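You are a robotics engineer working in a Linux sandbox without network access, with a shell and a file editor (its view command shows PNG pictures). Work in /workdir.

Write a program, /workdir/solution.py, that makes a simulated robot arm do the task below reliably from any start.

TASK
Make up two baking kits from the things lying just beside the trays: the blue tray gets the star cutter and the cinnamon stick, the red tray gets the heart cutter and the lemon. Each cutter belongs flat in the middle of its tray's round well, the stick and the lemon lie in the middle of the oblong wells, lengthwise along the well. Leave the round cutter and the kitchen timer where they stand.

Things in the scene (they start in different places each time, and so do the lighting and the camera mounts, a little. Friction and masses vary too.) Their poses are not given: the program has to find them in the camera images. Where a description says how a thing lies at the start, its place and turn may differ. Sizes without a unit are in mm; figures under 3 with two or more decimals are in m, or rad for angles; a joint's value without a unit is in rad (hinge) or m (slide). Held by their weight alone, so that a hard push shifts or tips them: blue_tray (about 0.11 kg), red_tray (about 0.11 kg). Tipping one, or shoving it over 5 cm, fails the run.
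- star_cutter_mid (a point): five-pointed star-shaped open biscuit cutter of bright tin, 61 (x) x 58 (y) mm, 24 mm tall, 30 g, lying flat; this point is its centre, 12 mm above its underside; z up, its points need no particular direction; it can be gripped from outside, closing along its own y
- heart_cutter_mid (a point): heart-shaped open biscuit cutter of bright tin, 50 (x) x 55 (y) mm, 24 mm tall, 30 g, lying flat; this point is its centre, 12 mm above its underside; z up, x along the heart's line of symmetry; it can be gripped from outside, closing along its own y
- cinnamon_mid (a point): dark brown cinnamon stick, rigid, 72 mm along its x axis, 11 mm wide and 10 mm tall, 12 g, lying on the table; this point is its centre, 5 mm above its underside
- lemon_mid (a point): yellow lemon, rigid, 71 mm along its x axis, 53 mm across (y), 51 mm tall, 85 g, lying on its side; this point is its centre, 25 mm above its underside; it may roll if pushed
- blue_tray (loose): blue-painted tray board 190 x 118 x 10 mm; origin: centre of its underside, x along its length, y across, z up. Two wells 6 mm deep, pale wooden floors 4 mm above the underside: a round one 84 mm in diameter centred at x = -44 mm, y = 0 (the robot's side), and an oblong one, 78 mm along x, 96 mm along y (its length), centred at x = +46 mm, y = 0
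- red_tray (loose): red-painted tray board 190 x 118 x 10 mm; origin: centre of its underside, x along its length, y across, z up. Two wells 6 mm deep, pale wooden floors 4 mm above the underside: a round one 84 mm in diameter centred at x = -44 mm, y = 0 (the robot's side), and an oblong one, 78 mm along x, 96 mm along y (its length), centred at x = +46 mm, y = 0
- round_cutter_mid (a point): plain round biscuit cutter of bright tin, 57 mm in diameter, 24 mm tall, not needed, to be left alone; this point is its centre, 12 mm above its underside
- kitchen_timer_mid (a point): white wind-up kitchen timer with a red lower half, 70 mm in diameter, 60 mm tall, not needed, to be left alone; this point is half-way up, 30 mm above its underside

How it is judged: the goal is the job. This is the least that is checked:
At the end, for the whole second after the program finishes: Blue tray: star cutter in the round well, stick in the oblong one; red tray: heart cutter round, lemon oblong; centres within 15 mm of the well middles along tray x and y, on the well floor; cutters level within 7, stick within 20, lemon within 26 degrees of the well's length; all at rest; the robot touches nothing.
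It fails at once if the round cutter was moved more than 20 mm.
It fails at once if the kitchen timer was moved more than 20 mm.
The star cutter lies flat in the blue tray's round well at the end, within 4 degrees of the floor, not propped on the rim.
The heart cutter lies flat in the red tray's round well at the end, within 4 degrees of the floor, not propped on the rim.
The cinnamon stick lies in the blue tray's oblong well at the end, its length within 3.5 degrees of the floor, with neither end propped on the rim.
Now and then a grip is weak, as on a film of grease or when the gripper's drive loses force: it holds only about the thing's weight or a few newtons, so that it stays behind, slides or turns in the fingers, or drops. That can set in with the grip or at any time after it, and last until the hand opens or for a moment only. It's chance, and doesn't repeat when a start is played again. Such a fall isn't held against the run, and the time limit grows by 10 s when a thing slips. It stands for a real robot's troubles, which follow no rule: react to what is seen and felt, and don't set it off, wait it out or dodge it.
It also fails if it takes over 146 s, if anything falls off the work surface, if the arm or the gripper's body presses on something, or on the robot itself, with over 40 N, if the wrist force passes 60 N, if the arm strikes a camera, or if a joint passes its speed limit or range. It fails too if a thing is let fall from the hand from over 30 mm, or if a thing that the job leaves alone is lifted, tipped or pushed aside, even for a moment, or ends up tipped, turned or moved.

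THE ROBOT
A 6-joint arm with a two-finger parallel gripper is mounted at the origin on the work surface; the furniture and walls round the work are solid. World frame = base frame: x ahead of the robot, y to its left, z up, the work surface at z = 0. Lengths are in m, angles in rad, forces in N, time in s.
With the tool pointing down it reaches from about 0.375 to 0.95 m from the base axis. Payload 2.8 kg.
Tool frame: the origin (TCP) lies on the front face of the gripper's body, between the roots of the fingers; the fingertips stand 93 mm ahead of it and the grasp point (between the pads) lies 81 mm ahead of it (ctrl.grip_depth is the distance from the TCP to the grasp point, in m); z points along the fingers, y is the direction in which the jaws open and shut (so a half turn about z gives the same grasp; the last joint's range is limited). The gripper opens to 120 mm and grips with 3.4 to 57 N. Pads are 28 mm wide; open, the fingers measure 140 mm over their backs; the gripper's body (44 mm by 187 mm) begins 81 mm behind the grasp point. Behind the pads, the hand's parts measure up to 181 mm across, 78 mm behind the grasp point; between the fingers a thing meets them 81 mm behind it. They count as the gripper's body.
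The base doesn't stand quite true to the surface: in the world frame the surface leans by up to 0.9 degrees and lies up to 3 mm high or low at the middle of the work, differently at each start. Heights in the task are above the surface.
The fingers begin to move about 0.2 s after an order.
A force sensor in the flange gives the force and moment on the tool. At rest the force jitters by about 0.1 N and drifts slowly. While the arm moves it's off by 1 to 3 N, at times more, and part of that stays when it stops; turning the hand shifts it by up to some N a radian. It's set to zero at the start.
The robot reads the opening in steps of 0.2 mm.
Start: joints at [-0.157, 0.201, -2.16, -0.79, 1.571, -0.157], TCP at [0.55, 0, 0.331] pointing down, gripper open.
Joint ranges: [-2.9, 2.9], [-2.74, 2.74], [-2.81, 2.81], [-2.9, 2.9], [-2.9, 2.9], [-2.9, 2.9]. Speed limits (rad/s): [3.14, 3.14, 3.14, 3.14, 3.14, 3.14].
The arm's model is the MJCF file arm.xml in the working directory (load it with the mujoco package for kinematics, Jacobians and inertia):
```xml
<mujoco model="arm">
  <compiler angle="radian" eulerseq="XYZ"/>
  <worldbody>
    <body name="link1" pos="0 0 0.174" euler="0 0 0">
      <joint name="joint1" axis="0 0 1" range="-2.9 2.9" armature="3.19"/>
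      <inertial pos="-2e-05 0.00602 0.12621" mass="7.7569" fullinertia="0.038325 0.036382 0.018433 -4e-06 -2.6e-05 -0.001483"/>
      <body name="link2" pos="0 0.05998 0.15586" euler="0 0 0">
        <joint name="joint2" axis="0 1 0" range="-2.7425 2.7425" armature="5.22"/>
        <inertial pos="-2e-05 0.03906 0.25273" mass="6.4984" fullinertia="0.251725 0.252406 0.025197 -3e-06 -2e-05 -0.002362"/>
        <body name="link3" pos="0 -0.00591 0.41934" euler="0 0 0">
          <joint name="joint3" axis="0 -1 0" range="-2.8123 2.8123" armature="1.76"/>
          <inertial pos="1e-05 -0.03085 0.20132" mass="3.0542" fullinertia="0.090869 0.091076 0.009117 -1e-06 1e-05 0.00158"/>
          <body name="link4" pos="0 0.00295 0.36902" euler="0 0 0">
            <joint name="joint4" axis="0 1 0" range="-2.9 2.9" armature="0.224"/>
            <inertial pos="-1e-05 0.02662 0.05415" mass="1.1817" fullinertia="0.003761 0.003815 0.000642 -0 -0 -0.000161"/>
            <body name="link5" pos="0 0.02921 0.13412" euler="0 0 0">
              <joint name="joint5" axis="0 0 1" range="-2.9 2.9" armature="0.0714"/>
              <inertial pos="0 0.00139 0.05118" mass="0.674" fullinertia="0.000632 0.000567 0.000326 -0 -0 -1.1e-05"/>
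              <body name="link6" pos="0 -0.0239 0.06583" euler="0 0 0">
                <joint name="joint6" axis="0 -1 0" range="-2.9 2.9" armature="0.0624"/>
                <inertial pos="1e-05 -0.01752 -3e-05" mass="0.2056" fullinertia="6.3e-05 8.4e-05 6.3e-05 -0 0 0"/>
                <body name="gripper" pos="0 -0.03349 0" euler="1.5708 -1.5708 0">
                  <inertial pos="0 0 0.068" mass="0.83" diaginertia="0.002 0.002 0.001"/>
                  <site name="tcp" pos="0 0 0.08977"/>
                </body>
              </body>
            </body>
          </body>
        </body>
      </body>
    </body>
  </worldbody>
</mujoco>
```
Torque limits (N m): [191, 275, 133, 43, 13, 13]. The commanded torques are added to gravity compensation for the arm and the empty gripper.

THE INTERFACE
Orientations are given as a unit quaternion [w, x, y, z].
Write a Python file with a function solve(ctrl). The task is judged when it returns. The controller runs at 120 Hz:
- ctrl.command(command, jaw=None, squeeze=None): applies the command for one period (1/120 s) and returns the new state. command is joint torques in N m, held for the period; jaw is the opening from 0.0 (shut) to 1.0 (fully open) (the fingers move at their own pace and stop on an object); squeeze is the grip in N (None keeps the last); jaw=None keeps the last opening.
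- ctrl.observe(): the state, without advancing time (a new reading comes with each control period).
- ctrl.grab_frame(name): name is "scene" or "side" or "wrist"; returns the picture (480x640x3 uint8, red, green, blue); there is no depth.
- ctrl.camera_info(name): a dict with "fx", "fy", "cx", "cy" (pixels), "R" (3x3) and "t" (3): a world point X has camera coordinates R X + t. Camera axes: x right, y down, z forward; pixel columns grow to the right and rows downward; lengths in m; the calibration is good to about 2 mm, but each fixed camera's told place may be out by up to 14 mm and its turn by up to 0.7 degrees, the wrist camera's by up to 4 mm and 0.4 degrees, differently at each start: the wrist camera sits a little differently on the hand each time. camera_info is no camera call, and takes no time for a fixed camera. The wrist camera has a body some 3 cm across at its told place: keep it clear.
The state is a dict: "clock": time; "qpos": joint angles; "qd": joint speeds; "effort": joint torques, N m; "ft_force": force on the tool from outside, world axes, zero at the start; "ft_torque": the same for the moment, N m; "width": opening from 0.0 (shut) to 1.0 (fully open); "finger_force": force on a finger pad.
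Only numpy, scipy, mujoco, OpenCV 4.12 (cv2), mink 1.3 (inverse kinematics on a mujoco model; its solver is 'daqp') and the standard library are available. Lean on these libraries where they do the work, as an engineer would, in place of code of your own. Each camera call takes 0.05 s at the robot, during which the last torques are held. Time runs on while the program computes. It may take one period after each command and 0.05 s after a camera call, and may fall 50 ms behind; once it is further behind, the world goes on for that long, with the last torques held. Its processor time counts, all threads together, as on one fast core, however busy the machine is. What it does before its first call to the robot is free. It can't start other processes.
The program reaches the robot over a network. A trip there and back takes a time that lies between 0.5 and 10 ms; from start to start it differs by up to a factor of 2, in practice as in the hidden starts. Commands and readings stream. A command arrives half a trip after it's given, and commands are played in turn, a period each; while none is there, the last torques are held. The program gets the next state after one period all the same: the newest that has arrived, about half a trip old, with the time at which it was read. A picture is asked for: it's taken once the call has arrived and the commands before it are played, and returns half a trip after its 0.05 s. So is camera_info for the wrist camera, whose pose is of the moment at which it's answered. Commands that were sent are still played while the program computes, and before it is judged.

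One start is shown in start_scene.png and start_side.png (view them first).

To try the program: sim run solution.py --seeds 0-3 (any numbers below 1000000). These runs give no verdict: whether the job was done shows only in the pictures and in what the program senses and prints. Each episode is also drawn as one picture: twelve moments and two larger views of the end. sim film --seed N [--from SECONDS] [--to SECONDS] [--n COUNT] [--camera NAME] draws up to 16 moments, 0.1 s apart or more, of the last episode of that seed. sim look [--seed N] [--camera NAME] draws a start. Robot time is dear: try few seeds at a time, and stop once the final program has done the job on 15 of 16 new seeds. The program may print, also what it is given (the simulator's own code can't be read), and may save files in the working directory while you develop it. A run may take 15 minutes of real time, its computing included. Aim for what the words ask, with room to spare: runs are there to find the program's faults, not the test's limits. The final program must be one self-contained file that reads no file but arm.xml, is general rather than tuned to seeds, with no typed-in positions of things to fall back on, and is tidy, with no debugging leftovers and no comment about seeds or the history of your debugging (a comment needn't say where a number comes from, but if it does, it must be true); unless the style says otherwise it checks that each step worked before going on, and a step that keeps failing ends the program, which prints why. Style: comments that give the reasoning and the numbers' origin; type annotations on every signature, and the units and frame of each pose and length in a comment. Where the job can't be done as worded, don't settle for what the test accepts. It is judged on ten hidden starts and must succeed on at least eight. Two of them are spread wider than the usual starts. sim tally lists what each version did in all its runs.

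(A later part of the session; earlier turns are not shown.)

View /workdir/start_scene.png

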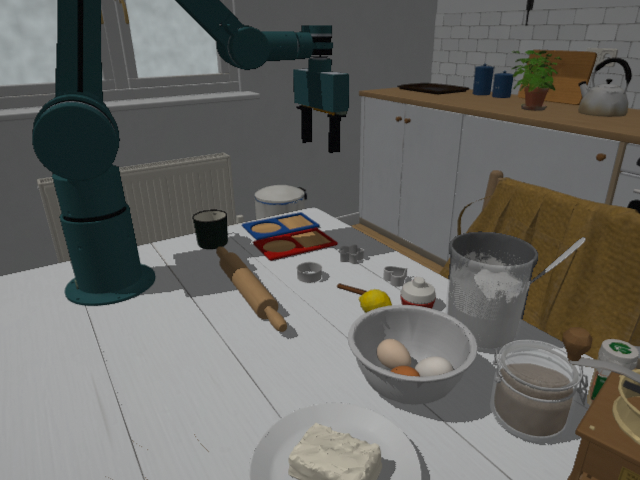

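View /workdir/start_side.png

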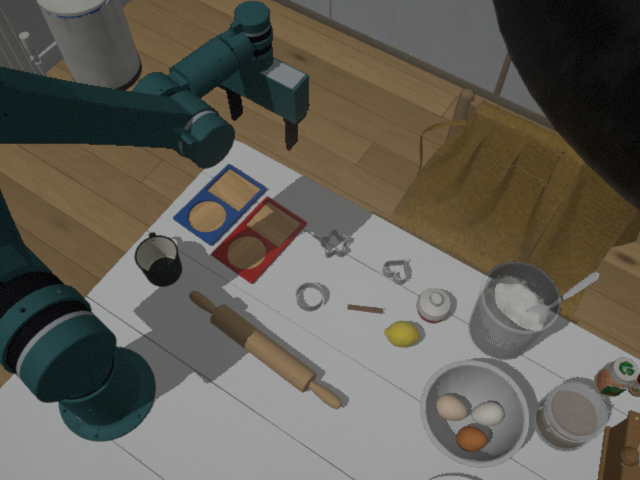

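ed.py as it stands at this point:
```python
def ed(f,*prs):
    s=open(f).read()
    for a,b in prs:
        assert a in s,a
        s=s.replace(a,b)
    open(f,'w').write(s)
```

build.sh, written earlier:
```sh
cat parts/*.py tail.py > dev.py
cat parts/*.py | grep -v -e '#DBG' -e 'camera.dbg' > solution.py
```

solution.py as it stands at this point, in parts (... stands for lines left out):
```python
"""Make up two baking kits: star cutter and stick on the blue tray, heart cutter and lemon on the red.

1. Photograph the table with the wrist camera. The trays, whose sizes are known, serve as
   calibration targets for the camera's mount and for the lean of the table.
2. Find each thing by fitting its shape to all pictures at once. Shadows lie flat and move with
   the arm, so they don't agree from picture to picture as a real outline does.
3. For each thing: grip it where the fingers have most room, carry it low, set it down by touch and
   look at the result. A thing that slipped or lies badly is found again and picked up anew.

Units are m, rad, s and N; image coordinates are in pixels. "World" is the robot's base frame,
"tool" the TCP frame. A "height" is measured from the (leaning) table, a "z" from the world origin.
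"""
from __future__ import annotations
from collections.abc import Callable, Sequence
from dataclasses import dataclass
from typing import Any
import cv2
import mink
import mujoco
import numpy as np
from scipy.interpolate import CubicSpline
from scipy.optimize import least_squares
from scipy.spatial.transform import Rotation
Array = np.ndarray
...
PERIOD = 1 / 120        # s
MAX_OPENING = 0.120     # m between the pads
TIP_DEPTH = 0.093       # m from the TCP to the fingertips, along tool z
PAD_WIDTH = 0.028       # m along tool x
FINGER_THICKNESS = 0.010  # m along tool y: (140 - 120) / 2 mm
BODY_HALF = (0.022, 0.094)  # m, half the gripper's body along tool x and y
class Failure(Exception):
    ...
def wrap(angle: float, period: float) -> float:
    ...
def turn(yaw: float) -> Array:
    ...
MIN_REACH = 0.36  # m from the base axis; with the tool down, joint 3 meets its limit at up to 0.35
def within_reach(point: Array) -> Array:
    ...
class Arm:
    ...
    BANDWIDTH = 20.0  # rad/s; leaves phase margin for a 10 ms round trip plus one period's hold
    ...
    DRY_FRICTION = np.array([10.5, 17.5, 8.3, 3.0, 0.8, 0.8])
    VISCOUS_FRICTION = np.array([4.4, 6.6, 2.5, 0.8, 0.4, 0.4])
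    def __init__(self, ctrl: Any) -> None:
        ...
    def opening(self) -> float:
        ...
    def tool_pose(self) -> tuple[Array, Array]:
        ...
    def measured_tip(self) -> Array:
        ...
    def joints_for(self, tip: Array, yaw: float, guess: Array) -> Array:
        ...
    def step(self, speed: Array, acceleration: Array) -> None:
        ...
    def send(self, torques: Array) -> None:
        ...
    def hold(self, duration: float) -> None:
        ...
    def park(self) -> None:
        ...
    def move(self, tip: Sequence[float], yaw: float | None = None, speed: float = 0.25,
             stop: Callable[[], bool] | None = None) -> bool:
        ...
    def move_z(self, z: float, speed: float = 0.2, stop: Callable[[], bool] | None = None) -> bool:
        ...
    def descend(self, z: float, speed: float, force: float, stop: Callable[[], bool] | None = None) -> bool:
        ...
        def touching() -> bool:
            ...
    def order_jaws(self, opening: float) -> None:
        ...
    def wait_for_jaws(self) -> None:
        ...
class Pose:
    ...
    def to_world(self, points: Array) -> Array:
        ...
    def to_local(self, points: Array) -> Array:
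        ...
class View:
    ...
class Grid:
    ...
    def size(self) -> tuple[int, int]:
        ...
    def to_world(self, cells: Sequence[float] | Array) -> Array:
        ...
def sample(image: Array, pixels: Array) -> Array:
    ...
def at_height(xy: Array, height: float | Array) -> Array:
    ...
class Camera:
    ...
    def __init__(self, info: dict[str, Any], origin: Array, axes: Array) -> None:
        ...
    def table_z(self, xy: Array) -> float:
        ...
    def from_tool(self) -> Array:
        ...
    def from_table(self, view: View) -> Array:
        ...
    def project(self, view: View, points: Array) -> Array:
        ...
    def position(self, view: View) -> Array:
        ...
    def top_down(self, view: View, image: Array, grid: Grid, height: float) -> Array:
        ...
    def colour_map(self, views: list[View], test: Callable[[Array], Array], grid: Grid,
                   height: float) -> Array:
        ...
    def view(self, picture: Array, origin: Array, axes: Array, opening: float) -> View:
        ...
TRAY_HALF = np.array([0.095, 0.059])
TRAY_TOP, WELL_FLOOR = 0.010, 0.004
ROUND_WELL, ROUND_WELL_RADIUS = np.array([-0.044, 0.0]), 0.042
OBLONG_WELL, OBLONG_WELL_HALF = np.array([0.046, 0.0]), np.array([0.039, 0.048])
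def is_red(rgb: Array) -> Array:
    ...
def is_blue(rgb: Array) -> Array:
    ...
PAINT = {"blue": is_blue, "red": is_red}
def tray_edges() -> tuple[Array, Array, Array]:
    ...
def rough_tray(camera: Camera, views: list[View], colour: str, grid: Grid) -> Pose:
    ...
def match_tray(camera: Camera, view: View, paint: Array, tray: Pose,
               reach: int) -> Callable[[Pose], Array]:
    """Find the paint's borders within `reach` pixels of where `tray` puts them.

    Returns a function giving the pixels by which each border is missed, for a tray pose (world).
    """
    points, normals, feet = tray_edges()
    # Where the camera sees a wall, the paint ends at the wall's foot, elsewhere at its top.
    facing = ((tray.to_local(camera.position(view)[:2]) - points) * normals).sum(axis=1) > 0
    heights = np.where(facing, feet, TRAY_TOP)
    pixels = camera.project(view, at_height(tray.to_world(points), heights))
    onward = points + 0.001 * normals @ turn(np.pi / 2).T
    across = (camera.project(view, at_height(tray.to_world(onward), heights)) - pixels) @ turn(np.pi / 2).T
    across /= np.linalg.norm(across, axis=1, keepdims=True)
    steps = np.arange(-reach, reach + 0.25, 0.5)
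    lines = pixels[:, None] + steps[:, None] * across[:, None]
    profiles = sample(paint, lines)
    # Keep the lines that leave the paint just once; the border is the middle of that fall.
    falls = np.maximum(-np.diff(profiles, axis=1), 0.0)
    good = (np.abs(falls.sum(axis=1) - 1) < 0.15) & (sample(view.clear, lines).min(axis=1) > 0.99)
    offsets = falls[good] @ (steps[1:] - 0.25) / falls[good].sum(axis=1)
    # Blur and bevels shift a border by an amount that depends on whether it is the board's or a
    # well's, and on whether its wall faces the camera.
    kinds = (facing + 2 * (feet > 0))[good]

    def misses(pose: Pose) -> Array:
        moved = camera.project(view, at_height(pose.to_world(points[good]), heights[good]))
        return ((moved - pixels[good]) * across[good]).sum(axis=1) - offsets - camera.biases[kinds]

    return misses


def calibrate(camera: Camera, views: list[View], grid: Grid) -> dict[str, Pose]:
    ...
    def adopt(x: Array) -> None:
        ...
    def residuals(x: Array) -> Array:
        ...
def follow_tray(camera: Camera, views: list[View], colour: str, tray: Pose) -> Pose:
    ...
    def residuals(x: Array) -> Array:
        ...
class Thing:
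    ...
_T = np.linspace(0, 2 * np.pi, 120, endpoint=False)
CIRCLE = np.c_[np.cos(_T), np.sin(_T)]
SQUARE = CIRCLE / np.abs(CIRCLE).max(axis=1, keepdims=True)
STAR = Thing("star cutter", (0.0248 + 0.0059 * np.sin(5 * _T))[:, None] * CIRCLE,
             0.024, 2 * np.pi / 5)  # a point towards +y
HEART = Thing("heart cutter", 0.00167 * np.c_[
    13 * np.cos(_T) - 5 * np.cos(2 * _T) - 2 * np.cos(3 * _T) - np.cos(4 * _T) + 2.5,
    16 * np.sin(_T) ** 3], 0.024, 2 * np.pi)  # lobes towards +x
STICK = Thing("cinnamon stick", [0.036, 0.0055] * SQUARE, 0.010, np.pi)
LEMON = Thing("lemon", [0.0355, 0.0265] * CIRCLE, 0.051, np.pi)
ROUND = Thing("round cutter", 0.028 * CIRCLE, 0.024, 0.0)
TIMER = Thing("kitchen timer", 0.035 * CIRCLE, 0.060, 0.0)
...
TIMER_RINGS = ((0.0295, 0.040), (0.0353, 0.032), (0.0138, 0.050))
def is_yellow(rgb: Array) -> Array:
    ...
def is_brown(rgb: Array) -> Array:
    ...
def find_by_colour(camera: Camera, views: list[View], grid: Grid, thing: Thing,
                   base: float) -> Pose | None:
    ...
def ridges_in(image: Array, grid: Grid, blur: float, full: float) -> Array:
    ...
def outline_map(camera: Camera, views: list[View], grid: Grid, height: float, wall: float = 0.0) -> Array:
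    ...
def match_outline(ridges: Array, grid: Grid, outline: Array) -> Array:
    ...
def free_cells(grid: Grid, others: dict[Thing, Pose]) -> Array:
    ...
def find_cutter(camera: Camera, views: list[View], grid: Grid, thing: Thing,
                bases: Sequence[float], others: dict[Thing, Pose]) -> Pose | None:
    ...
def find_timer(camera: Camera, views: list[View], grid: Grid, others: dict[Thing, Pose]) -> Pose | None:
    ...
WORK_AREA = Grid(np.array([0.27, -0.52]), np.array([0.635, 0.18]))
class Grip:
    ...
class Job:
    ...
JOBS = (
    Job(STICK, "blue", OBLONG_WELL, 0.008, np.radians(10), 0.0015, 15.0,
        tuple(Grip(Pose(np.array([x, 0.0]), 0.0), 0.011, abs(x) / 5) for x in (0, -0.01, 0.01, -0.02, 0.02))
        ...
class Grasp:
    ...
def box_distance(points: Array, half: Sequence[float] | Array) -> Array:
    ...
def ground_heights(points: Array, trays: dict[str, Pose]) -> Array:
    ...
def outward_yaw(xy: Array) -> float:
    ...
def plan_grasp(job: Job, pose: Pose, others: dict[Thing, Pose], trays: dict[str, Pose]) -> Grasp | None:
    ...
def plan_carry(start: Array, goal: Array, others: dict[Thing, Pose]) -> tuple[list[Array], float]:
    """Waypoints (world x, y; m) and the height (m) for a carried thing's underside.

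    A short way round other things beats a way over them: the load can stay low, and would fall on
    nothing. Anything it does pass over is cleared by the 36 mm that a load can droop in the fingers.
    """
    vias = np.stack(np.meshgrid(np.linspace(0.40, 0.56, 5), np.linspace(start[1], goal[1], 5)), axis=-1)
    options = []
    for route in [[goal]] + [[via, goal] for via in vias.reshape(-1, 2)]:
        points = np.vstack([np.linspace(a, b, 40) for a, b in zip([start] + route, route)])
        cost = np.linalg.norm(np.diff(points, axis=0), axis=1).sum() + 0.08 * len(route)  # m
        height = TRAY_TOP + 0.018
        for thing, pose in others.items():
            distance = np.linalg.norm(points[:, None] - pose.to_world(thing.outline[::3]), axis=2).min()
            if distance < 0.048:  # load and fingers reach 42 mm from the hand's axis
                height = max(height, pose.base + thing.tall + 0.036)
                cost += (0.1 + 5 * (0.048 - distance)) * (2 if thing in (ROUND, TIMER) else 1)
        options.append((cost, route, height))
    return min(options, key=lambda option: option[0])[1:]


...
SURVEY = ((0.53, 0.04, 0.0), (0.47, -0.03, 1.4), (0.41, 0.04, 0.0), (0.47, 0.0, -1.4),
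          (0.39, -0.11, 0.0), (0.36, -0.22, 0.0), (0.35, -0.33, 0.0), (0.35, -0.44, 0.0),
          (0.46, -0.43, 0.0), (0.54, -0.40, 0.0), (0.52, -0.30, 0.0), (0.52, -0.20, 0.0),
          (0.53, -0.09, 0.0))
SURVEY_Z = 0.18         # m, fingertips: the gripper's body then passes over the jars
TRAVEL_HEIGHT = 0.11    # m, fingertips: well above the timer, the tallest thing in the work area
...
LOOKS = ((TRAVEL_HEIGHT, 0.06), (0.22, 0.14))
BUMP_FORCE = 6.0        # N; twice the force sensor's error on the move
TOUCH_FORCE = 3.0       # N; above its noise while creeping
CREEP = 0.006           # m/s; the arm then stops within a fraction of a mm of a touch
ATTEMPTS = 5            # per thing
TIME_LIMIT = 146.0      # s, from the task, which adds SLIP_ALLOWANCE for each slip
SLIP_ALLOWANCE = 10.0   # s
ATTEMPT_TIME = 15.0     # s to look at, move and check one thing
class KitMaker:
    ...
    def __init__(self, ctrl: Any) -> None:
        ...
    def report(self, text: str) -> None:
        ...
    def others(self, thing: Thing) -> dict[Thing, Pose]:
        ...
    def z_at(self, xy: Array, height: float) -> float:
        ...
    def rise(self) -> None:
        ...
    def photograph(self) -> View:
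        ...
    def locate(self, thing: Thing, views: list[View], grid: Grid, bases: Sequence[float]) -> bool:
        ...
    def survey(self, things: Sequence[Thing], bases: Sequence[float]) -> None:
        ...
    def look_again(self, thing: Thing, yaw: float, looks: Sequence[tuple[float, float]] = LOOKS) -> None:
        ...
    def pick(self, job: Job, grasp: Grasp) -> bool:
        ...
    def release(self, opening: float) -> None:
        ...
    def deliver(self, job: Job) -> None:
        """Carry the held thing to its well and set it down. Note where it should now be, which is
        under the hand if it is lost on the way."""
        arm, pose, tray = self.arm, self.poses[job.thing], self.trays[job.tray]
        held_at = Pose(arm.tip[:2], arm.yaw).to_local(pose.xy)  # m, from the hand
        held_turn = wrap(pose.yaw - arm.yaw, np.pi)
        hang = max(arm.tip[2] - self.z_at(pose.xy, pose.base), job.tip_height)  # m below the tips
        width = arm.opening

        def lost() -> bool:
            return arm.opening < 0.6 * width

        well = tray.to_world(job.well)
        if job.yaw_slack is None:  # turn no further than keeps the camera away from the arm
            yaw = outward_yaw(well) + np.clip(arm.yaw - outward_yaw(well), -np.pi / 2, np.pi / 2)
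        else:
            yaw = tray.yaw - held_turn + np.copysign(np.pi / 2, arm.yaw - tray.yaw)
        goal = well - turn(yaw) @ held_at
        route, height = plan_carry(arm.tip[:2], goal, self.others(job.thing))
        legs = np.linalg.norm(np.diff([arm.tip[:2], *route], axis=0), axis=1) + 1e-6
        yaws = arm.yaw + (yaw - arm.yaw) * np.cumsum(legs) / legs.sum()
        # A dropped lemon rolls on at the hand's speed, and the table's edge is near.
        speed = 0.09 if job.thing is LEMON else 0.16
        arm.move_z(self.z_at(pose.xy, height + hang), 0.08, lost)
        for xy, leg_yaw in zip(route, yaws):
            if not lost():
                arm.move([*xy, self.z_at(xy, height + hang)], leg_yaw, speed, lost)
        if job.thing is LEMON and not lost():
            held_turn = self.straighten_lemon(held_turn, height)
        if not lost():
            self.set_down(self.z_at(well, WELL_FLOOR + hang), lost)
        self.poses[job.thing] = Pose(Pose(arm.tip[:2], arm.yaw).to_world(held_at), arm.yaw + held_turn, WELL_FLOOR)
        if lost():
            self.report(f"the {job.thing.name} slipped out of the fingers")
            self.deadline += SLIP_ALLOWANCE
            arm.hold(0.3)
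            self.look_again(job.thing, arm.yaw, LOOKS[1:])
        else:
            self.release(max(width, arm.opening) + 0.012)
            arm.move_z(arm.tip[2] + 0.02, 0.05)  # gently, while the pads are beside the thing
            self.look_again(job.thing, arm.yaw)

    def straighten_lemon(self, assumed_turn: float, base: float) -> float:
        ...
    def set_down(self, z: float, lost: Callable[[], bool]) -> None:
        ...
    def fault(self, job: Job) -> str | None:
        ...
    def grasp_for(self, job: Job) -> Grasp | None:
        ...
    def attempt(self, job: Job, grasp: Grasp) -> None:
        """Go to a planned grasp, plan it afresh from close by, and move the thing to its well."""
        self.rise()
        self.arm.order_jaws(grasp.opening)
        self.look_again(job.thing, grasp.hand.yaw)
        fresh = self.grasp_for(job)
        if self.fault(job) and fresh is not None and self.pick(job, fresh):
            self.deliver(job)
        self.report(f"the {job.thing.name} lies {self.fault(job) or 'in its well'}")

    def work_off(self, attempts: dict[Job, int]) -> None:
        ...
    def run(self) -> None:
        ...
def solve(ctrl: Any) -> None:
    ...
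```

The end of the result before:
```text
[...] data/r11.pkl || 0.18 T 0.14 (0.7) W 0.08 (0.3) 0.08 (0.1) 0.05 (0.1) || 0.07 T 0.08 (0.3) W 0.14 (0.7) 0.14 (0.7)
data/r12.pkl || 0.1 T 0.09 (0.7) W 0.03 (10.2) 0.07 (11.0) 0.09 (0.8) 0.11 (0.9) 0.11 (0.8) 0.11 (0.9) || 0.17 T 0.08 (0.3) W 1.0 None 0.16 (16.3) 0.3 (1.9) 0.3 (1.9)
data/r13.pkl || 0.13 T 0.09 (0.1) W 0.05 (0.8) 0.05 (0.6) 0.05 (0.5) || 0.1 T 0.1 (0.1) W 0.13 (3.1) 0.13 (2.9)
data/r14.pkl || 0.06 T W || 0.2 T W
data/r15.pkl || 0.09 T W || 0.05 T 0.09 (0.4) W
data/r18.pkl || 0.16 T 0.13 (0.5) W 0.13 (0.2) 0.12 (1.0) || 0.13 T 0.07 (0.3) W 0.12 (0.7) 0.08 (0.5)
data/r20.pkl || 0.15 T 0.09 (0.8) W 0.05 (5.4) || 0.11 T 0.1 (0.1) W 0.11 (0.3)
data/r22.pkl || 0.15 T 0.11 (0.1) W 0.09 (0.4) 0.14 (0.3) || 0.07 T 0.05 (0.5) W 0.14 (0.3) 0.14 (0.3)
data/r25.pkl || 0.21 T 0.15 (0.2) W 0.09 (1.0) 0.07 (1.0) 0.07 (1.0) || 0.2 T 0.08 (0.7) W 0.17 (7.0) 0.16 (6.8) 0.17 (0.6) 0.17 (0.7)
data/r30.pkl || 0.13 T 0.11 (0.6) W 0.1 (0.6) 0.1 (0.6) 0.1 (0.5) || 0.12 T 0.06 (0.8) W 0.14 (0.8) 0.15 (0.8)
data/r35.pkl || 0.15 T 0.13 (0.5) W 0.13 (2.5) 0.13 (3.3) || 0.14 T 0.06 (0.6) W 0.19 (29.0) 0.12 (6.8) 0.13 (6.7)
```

```bash
cd /workdir; python3 - <<'E'
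from ed import ed
ed('parts/e_plan.py',("    vias = np.stack(np.meshgrid(np.linspace(0.40, 0.56, 5), np.linspace(start[1], goal[1], 5)), axis=-1)",
"""    # Detours stay clear of the base, of the table's edge and, by the gripper's body, of the jars.
    low, high = WORK_AREA.low + 0.135, WORK_AREA.high - 0.075
    vias = np.stack(np.meshgrid(np.linspace(low[0], high[0], 5),
                                np.linspace(max(start[1], low[1]), goal[1], 5)), axis=-1)"""),
("by the 36 mm that a load can droop in the fingers.","by 36 mm, the droop of a stick swung upright."))
ed('parts/a_head.py',("Shadows lie flat and move with\n   the arm, so they don't agree from picture to picture as a real outline does.","Shadows lie flat on the table,\n   so at a thing's height they don't agree from picture to picture as its outline does."))
ed('parts/c_cam.py',("    across = (camera.project(view, at_height(tray.to_world(onward), heights)) - pixels) @ turn(np.pi / 2).T\n    across /= np.linalg.norm(across, axis=1, keepdims=True)","    along = camera.project(view, at_height(tray.to_world(onward), heights)) - pixels\n    across = along @ turn(np.pi / 2).T / np.linalg.norm(along, axis=1, keepdims=True)"))
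ed('parts/f_task.py',("        self.poses[job.thing] = Pose(Pose(arm.tip[:2], arm.yaw).to_world(held_at), arm.yaw + held_turn, WELL_FLOOR)","        hand = Pose(arm.tip[:2], arm.yaw)\n        self.poses[job.thing] = Pose(hand.to_world(held_at), hand.yaw + held_turn, WELL_FLOOR)"))
E
sh build.sh; awk 'length>110' solution.py; grep -n -i -e dbg -e seed solution.py; wc -l solution.py; sed -n '/- planning/,$p' solution.py; sim run solution.py --seeds 1000-1003 | tee f1.log | grep -v 'in its well'
```

```text
            room = min(gap, *(box_distance(hand.to_local(neighbours) - f, finger_half).min() for f in fingers))
1063 solution.py
# ------------------------------------------------------------------------------------ planning

# The clear stretch of table that is searched (world, m): out to its far and left edges, and up
# to the kitchen clutter on the other two sides.
WORK_AREA = Grid(np.array([0.27, -0.52]), np.array([0.635, 0.18]))


@dataclass(frozen=True)
class Grip:
    """A way to hold a thing."""

    hand: Pose       # between the pads, and the direction of tool x; the thing's frame, m and rad
    width: float     # m between the pads
    drawback: float = 0.0  # m of finger room that it takes to make this grip worth choosing


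@dataclass(frozen=True, eq=False)
class Job:
    """Where a thing belongs and how to handle it."""

    thing: Thing
    tray: str
    well: Array         # the well's middle; tray frame, m
    slack: float        # m it may lie from there: well inside the task's 15 mm, and clear of the rim
    yaw_slack: float | None  # rad it may lie from the well's length; None if any turn will do
    tip_height: float   # m from its underside up to the fingertips
    squeeze: float      # N
    grips: tuple[Grip, ...]


# The stick comes first, as gripping it measures the table's z by touch. The other things are held
# high enough for the fingertips to stay above the wells' 6 mm rims. The star is held between a
# point and the two opposite; the heart between its centre of mass and the widest part of its lobes.
JOBS = (
    Job(STICK, "blue", OBLONG_WELL, 0.008, np.radians(10), 0.0015, 15.0,
        tuple(Grip(Pose(np.array([x, 0.0]), 0.0), 0.011, abs(x) / 5) for x in (0, -0.01, 0.01, -0.02, 0.02))),
    Job(STAR, "blue", ROUND_WELL, 0.007, None, 0.009, 15.0,
        tuple(Grip(Pose(turn(yaw) @ [0.0, 0.0026], yaw), 0.058) for yaw in np.arange(5) * STAR.symmetry)),
    Job(HEART, "red", ROUND_WELL, 0.007, None, 0.009, 15.0,
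        (Grip(Pose(np.array([0.006, 0.0]), 0.0), 0.055), Grip(Pose(np.zeros(2), np.pi / 2), 0.050, 0.005))),
    Job(LEMON, "red", OBLONG_WELL, 0.010, np.radians(16), 0.011, 20.0,
        tuple(Grip(Pose(np.zeros(2), yaw), 0.053, abs(yaw) / 80) for yaw in (0, -0.25, 0.25))
        + tuple(Grip(Pose(np.array([x, 0.0]), 0.0), 0.053, 0.004) for x in (-0.008, 0.008))
        + (Grip(Pose(np.zeros(2), np.pi / 2), 0.071, 0.008),)),  # by its ends
)


@dataclass
class Grasp:
    """A grip applied to a thing where it lies."""

    hand: Pose      # world; its base is the fingertips' height (m)
    width: float    # m expected between the closed pads
    opening: float  # m between the pads on the way down
    ground: float   # height of the table or tray under the fingers, m
    room: float     # m of error the fingers can bear before they meet something


def box_distance(points: Array, half: Sequence[float] | Array) -> Array:
    """Distance (m) of points (n, 2) from a rectangle about the origin; negative inside it."""
    beyond = np.abs(points) - half
    return np.linalg.norm(np.maximum(beyond, 0), axis=1) + np.minimum(beyond.max(axis=1), 0)


def ground_heights(points: Array, trays: dict[str, Pose]) -> Array:
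    """Height (m) of the table, tray or well floor under each world point (n, 2; m)."""
    heights = np.zeros(len(points))
    for tray in trays.values():
        local = tray.to_local(points)
        heights[box_distance(local, TRAY_HALF) < 0] = TRAY_TOP
        heights[box_distance(local - OBLONG_WELL, OBLONG_WELL_HALF) < 0] = WELL_FLOOR
        heights[np.linalg.norm(local - ROUND_WELL, axis=1) < ROUND_WELL_RADIUS] = WELL_FLOOR
    return heights


def outward_yaw(xy: Array) -> float:
    """The hand's yaw (rad) at world `xy` (m) that points the wrist camera away from the arm."""
    return float(np.arctan2(xy[1], xy[0]))


def plan_grasp(job: Job, pose: Pose, others: dict[Thing, Pose], trays: dict[str, Pose]) -> Grasp | None:
    """The grasp of a thing at `pose` (world) that leaves most room for error; None if none is free."""
    if np.linalg.norm(pose.xy) < MIN_REACH:
        return None
    best, best_merit = None, -np.inf
    finger_half = np.array([PAD_WIDTH, FINGER_THICKNESS]) / 2
    neighbours = np.vstack([p.to_world(t.outline) for t, p in others.items()])
    for grip in job.grips:
        xy = pose.to_world(grip.hand.xy)
        hand = Pose(xy, outward_yaw(xy) + wrap(pose.yaw + grip.hand.yaw - outward_yaw(xy), np.pi))
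        # Tall jars stand to the right of the work area; the gripper's body should keep off that side.
        overhang = max(0.0, WORK_AREA.low[1] + 0.035 - hand.to_world(SQUARE * BODY_HALF)[:, 1].min())
        for gap in (0.009, 0.007, 0.005, 0.004, 0.003, 0.002):  # m from each pad to the thing
            fingers = [np.array([0.0, side * (grip.width / 2 + gap + finger_half[1])]) for side in (-1, 1)]
            room = min(gap, *(box_distance(hand.to_local(neighbours) - f, finger_half).min() for f in fingers))
            soles = np.vstack([f + SQUARE * (finger_half + min(gap, 0.004)) for f in fingers])
            ground = ground_heights(hand.to_world(soles), trays).max()
            wanted = pose.base + job.tip_height
            height = max(wanted, ground + min(job.tip_height, 0.003))  # a tray may keep the tips up
            merit = room - grip.drawback - 0.8 * (height - wanted) - 0.3 * overhang
            if room > 0.0015 and height < pose.base + job.thing.tall - 0.002 and merit > best_merit:
                best = Grasp(Pose(xy, hand.yaw, height), grip.width, grip.width + 2 * gap, ground, room)
                best_merit = merit
    return best


def plan_carry(start: Array, goal: Array, others: dict[Thing, Pose]) -> tuple[list[Array], float]:
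    """Waypoints (world x, y; m) and the height (m) for a carried thing's underside.

    A short way round other things beats a way over them: the load can stay low, and would fall on
    nothing. Anything it does pass over is cleared by 36 mm, the droop of a stick swung upright.
    """
    # Detours stay clear of the base, of the table's edge and, by the gripper's body, of the jars.
    low, high = WORK_AREA.low + 0.135, WORK_AREA.high - 0.075
    vias = np.stack(np.meshgrid(np.linspace(low[0], high[0], 5),
                                np.linspace(max(start[1], low[1]), goal[1], 5)), axis=-1)
    options = []
    for route in [[goal]] + [[via, goal] for via in vias.reshape(-1, 2)]:
        points = np.vstack([np.linspace(a, b, 40) for a, b in zip([start] + route, route)])
        cost = np.linalg.norm(np.diff(points, axis=0), axis=1).sum() + 0.08 * len(route)  # m
        height = TRAY_TOP + 0.018
        for thing, pose in others.items():
            distance = np.linalg.norm(points[:, None] - pose.to_world(thing.outline[::3]), axis=2).min()
            if distance < 0.048:  # load and fingers reach 42 mm from the hand's axis
                height = max(height, pose.base + thing.tall + 0.036)
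                cost += (0.1 + 5 * (0.048 - distance)) * (2 if thing in (ROUND, TIMER) else 1)
        options.append((cost, route, height))
    return min(options, key=lambda option: option[0])[1:]


# ------------------------------------------------------------------------------------ the work

# Hand poses (world x, y in m; yaw in rad) whose pictures cover the work area several times over.
# The two turned ones let the calibration tell an error of the mount from a shift of the trays.
SURVEY = ((0.53, 0.04, 0.0), (0.47, -0.03, 1.4), (0.41, 0.04, 0.0), (0.47, 0.0, -1.4),
          (0.39, -0.11, 0.0), (0.36, -0.22, 0.0), (0.35, -0.33, 0.0), (0.35, -0.44, 0.0),
          (0.46, -0.43, 0.0), (0.54, -0.40, 0.0), (0.52, -0.30, 0.0), (0.52, -0.20, 0.0),
          (0.53, -0.09, 0.0))
SURVEY_Z = 0.18         # m, fingertips: the gripper's body then passes over the jars
TRAVEL_HEIGHT = 0.11    # m, fingertips: well above the timer, the tallest thing in the work area
# A close and a wide look at one thing: the fingertips' height and how far round it to search (m).
LOOKS = ((TRAVEL_HEIGHT, 0.06), (0.22, 0.14))
MAX_WRIST_TURN = 2.0    # rad from outward; keeps the wrist camera well away from the forearm
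BUMP_FORCE = 6.0        # N; twice the force sensor's error on the move
TOUCH_FORCE = 3.0       # N; above its noise while creeping
CREEP = 0.006           # m/s; the arm then stops within a fraction of a mm of a touch
ATTEMPTS = 5            # per thing
TIME_LIMIT = 146.0      # s, from the task, which adds SLIP_ALLOWANCE for each slip
SLIP_ALLOWANCE = 10.0   # s
ATTEMPT_TIME = 16.0     # s to look at, move and check one thing, or to survey the table


class KitMaker:
    """Does the job, and keeps track of where everything was last seen."""

    def __init__(self, ctrl: Any) -> None:
        self.ctrl = ctrl
        self.arm = Arm(ctrl)
        self.camera = Camera(ctrl.camera_info("wrist"), *self.arm.tool_pose())
        self.trays: dict[str, Pose] = {}   # world
        self.poses: dict[Thing, Pose] = {}  # world
        self.touch_offset = 0.0  # m by which the table was felt higher than it was seen
        self.deadline = TIME_LIMIT

    def report(self, text: str) -> None:
        """Print a line with the robot's time."""
        print(f"{self.arm.state['clock']:5.1f} s  {text}")

    def require_time(self, purpose: str) -> None:
        """Give up rather than start something that the time limit would cut short."""
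        if self.arm.state["clock"] > self.deadline - ATTEMPT_TIME:
            raise Failure(f"no time is left to {purpose}")

    def others(self, thing: Thing) -> dict[Thing, Pose]:
        """The poses (world) of all known things but this one."""
        return {other: pose for other, pose in self.poses.items() if other is not thing}

    def z_at(self, xy: Array, height: float) -> float:
        """World z (m) of the point `height` (m) above the table at world `xy` (m)."""
        return self.camera.table_z(xy) + self.touch_offset + height

    def rise(self) -> None:
        """Lift the empty hand straight up to the height at which it can travel."""
        z = self.z_at(self.arm.tip[:2], TRAVEL_HEIGHT)
        if self.arm.tip[2] < z - 0.01:
            self.arm.move_z(z)

    def photograph(self) -> View:
        """Come to rest and take a wrist picture. The arm is left parked."""
        self.arm.hold(0.1)
        self.arm.wait_for_jaws()
        self.arm.park()
        return self.camera.view(self.ctrl.grab_frame("wrist"), *self.arm.tool_pose(), self.arm.opening)

    def locate(self, thing: Thing, views: list[View], grid: Grid, bases: Sequence[float]) -> bool:
        """Look for a thing in the views, its underside at about the heights `bases` (m), and note
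        its pose. False if it isn't there."""
        if thing in (LEMON, STICK):
            pose = find_by_colour(self.camera, views, grid, thing, float(np.mean(bases)))
        elif thing is TIMER:
            pose = find_timer(self.camera, views, grid, self.others(thing))
        else:
            pose = find_cutter(self.camera, views, grid, thing, bases, self.others(thing))
        if pose is None:
            return False
        # What lies under a thing tells its height better than the pictures do. The lemon rests on
        # its middle; a thing that straddles a step is propped about half-way up it.
        ground = ground_heights(pose.to_world(thing.outline * (0.3 if thing is LEMON else 1.0)), self.trays)
        pose.base = float(ground.max() + np.median(ground)) / 2
        self.poses[thing] = pose
        return True

    def survey(self, things: Sequence[Thing], bases: Sequence[float]) -> None:
        """Photograph the whole work area, calibrate, and find the trays and the given things,
        whose undersides lie at about the heights `bases` (m)."""
        self.require_time(f"look for the {things[0].name}")
        self.rise()
        self.arm.order_jaws(0.0)  # shut fingers hide least
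        views = []
        for x, y, yaw in SURVEY:
            self.arm.move([x, y, SURVEY_Z], yaw)
            views.append(self.photograph())
        self.trays = calibrate(self.camera, views, WORK_AREA)
        for thing in things:
            if not self.locate(thing, views, WORK_AREA, bases):
                raise Failure(f"can't find the {thing.name}")

    def look_again(self, thing: Thing, yaw: float, looks: Sequence[tuple[float, float]] = LOOKS) -> None:
        """Update the poses of a thing and of the trays from pairs of pictures, taken with the hand
        at `yaw` (rad) as `looks` says, until it shows. Failing that, search the whole work area."""
        expected = self.poses[thing]
        self.rise()
        if np.linalg.norm(expected.xy) < MIN_REACH + 0.05:  # no room for the hand on the near side
            yaw = outward_yaw(expected.xy) + np.copysign(np.pi / 2, yaw - outward_yaw(expected.xy))
        # Seen from above, the thing is 50 mm ahead of the fingers, which then don't hide it, and
        # 55 mm to either side of the lens (23 mm left of them), which then sees its walls.
        spots = [expected.xy - turn(yaw) @ [0.05, 0.023 + side] for side in (-0.055, 0.055)]
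        # The jars stand higher than the fingertips, so these stay well inside the work area.
        spots = [np.maximum(spot, WORK_AREA.low + [0.0, 0.08]) for spot in spots]
        bases = expected.base + np.array([-0.004, 0.0, 0.004])
        for height, reach in looks:
            views = []
            for xy in sorted(spots, key=lambda spot: np.linalg.norm(spot - self.arm.tip[:2])):
                self.arm.move([*xy, self.z_at(xy, height)], yaw)
                views.append(self.photograph())
            self.trays = {colour: follow_tray(self.camera, views, colour, tray)
                          for colour, tray in self.trays.items()}
            if self.locate(thing, views, Grid(expected.xy - reach, expected.xy + reach, 0.0007), bases):
                return
        self.report(f"the {thing.name} isn't where it should be; searching")
        self.survey([thing], (0.0, WELL_FLOOR, 2 * WELL_FLOOR))

    def pick(self, job: Job, grasp: Grasp) -> bool:
        """Close the fingers on a thing. If that fails they are left open, and False is returned."""
        arm, xy = self.arm, grasp.hand.xy
        arm.squeeze = job.squeeze
        arm.order_jaws(grasp.opening)
        arm.move([*xy, self.z_at(xy, TIMER.tall + 0.02)], grasp.hand.yaw)
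        arm.wait_for_jaws()
        by_touch = job.thing is STICK  # too flat to trust the camera's 3 mm in height
        blocked = arm.descend(self.z_at(xy, grasp.hand.base + 0.006 * by_touch), 0.05, BUMP_FORCE)
        if by_touch and not blocked:
            if arm.descend(self.z_at(xy, grasp.ground - 0.007), CREEP, TOUCH_FORCE) and grasp.ground == 0.0:
                self.touch_offset = arm.tip[2] - self.camera.table_z(xy)
            arm.move_z(arm.tip[2] + grasp.hand.base - grasp.ground)
        if blocked:
            self.report(f"the fingers met something on the way down to the {job.thing.name}")
            return False
        arm.order_jaws(0.0)
        arm.wait_for_jaws()
        if abs(arm.opening - grasp.width) < 0.004 + 0.15 * grasp.width:
            return True
        self.report(f"the fingers closed to {arm.opening * 1000:.0f} mm, which isn't the {job.thing.name}")
        arm.move_z(arm.tip[2] + 0.003)  # in case they have ridden up on it
        self.release(max(grasp.opening, arm.opening + 0.004))
        return False

    def release(self, opening: float) -> None:
        """Open the fingers to `opening` (m) and wait for them."""
        self.arm.order_jaws(opening)
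        self.arm.wait_for_jaws()

    def deliver(self, job: Job) -> None:
        """Carry the held thing to its well and set it down. Note where it should now be, which is
        under the hand if it is lost on the way."""
        arm, pose, tray = self.arm, self.poses[job.thing], self.trays[job.tray]
        held_at = Pose(arm.tip[:2], arm.yaw).to_local(pose.xy)  # m, from the hand
        held_turn = wrap(pose.yaw - arm.yaw, np.pi)
        hang = max(arm.tip[2] - self.z_at(pose.xy, pose.base), job.tip_height)  # m below the tips
        width = arm.opening

        def lost() -> bool:
            return arm.opening < 0.6 * width

        well = tray.to_world(job.well)
        if job.yaw_slack is None:  # turn no further than keeps the camera away from the arm
            yaw = outward_yaw(well) + np.clip(arm.yaw - outward_yaw(well), -np.pi / 2, np.pi / 2)
        else:  # either way round will do: the nearer one, unless it is too far for the wrist
            yaw = arm.yaw + wrap(tray.yaw + np.pi / 2 - held_turn - arm.yaw, np.pi)
            if abs(yaw - outward_yaw(well)) > MAX_WRIST_TURN:
                yaw = outward_yaw(well) + wrap(yaw - outward_yaw(well), np.pi)
        goal = well - turn(yaw) @ held_at
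        route, height = plan_carry(arm.tip[:2], goal, self.others(job.thing))
        legs = np.linalg.norm(np.diff([arm.tip[:2], *route], axis=0), axis=1) + 1e-6
        yaws = arm.yaw + (yaw - arm.yaw) * np.cumsum(legs) / legs.sum()
        # A dropped lemon rolls on at the hand's speed, and the table's edge is near.
        speed = 0.09 if job.thing is LEMON else 0.16
        arm.move_z(self.z_at(pose.xy, height + hang), 0.08, lost)
        for xy, leg_yaw in zip(route, yaws):
            if not lost():
                arm.move([*xy, self.z_at(xy, height + hang)], leg_yaw, speed, lost)
        if job.thing is LEMON and not lost():
            held_turn = self.straighten_lemon(held_turn, height)
        if not lost():
            self.set_down(self.z_at(well, WELL_FLOOR + hang), lost)
        hand = Pose(arm.tip[:2], arm.yaw)
        self.poses[job.thing] = Pose(hand.to_world(held_at), hand.yaw + held_turn, WELL_FLOOR)
        if lost():
            self.report(f"the {job.thing.name} slipped out of the fingers")
            self.deadline += SLIP_ALLOWANCE
            arm.hold(0.3)
            self.look_again(job.thing, arm.yaw, LOOKS[1:])
        else:
            self.release(max(width, arm.opening) + 0.012)
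            arm.move_z(arm.tip[2] + 0.02, 0.05)  # gently, while the pads are beside the thing
            self.look_again(job.thing, arm.yaw)

    def straighten_lemon(self, assumed_turn: float, base: float) -> float:
        """The faceted lemon tends to snap round between the pads as it is lifted. Look at it, its
        underside at height `base` (m), turn the hand to make up for the difference from
        `assumed_turn`, and return its real turn from tool x (both rad)."""
        view = self.photograph()
        view.clear[:] = 1.0  # the mask's margin would cut into it, and the fingers aren't yellow
        xy = self.arm.tip[:2]
        seen = find_by_colour(self.camera, [view], Grid(xy - 0.06, xy + 0.06), LEMON, base)
        if seen is None:
            return assumed_turn
        error = np.clip(wrap(seen.yaw - self.arm.yaw - assumed_turn, np.pi), -0.35, 0.35)
        self.arm.move(self.arm.tip, self.arm.yaw - error)
        return assumed_turn + error

    def set_down(self, z: float, lost: Callable[[], bool]) -> None:
        """Lower the load until it is `lost` or stands on the floor, which it should meet with the
        fingertips at world `z` (m)."""
        arm = self.arm
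        if not arm.descend(z + 0.006, 0.04, BUMP_FORCE, lost):
            arm.descend(z - 0.006, CREEP, TOUCH_FORCE, lost)
        if arm.tip[2] > z + 0.006 and not lost():
            # An early touch: it has slid or turned in the fingers. Held lightly, it is pushed level.
            self.report("the load touched down early; levelling it")
            arm.squeeze = 3.4
            arm.hold(0.3)
            arm.descend(z, 0.015, BUMP_FORCE, lost)
        arm.move_z(arm.tip[2] + 0.001)  # a fingertip left on the floor would drag the tray as it opens

    def fault(self, job: Job) -> str | None:
        """What is wrong with where a thing was last seen, or None if it lies as it should."""
        pose, tray = self.poses[job.thing], self.trays[job.tray]
        miss = np.linalg.norm(tray.to_local(pose.xy) - job.well)
        skew = abs(wrap(pose.yaw - tray.yaw - np.pi / 2, np.pi))
        if miss > job.slack:
            return f"{miss * 1000:.0f} mm from the middle of its well"
        if job.yaw_slack is not None and skew > job.yaw_slack:
            return f"{np.degrees(skew):.0f} degrees askew"
        return None

    def grasp_for(self, job: Job) -> Grasp | None:
        """The best grasp of a thing where it was last seen."""
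        return plan_grasp(job, self.poses[job.thing], self.others(job.thing), self.trays)

    def attempt(self, job: Job, grasp: Grasp) -> None:
        """Go to a planned grasp, plan it afresh from close by, and move the thing to its well."""
        self.rise()
        self.arm.order_jaws(grasp.opening)
        self.look_again(job.thing, grasp.hand.yaw)
        fresh = self.grasp_for(job)
        if self.fault(job) and fresh is not None and self.pick(job, fresh):
            self.deliver(job)
        self.report(f"the {job.thing.name} lies {self.fault(job) or 'in its well'}")

    def work_off(self, attempts: dict[Job, int]) -> None:
        """Move things until all were last seen in their wells, counting the tries in `attempts`."""
        while open_jobs := [job for job in JOBS if self.fault(job)]:
            grasps = {job: grasp for job in open_jobs if (grasp := self.grasp_for(job))}
            if not grasps:
                raise Failure(f"there is no room for the fingers round the {open_jobs[0].thing.name}")
            # In the order given, but a tight spot waits: moving the others may clear it.
            job = max(grasps, key=lambda job: min(grasps[job].room, 0.005))
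            if attempts[job] == ATTEMPTS:
                raise Failure(f"after {ATTEMPTS} tries the {job.thing.name} lies {self.fault(job)}")
            self.require_time(f"move the {job.thing.name}, which lies {self.fault(job)}")
            attempts[job] += 1
            self.attempt(job, grasps[job])

    def run(self) -> None:
        """Find everything, fill the trays, and make sure that nothing has moved since."""
        # The easiest first, since each find is ruled out for the following ones.
        self.survey((LEMON, STICK, STAR, ROUND, TIMER, HEART), (0.0,))
        attempts = dict.fromkeys(JOBS, 0)
        while any(self.fault(job) for job in JOBS):
            self.work_off(attempts)
            for job in JOBS:  # later work may have nudged a thing, or the lemon may have rolled
                if self.arm.state["clock"] < TIME_LIMIT - 2 * ATTEMPT_TIME:
                    self.look_again(job.thing, self.arm.yaw)
        self.report("both kits are made up")


def solve(ctrl: Any) -> None:
    """Make up the two kits, or print why that couldn't be done."""
    cv2.setNumThreads(1)  # all threads' time is charged, so more of them gain nothing
    maker = KitMaker(ctrl)
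    try:
        maker.run()
    except Failure as failure:
        maker.report(f"giving up: {failure}")
    maker.arm.park()
seed 1000: ran (80.28 s, 6.85 s of it while the program computed)
  peaks (forces smoothed over 0.04 s; joint_speed as a share of its limit): {'wrist_N': 4.86, 'joint_speed': 0.65}
  printed:
     68.3 s  the load touched down early; levelling it
     78.9 s  both kits are made up
seed 1001: ran (75.29 s, 6.83 s of it while the program computed)
  peaks (forces smoothed over 0.04 s; joint_speed as a share of its limit): {'wrist_N': 4.21, 'joint_speed': 0.64}
  printed:
     73.9 s  both kits are made up
seed 1002: ran (82.08 s, 6.94 s of it while the program computed)
  peaks (forces smoothed over 0.04 s; joint_speed as a share of its limit): {'wrist_N': 4.58, 'joint_speed': 0.64}
  printed:
     80.7 s  both kits are made up
seed 1003: ran (80.6 s, 7.41 s of it while the program computed)
  peaks (forces smoothed over 0.04 s; joint_speed as a share of its limit): {'wrist_N': 4.68, 'joint_speed': 0.64}
  printed:
     79.2 s  both kits are made up
seed 1000 drawn, picture: /workdir/pics/film_29_1000.png
seed 1001 drawn, picture: /workdir/pics/film_29_1001.png
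seed 1002 drawn, picture: /workdir/pics/film_29_1002.png
seed 1003 drawn, picture: /workdir/pics/film_29_1003.png
4 run
```

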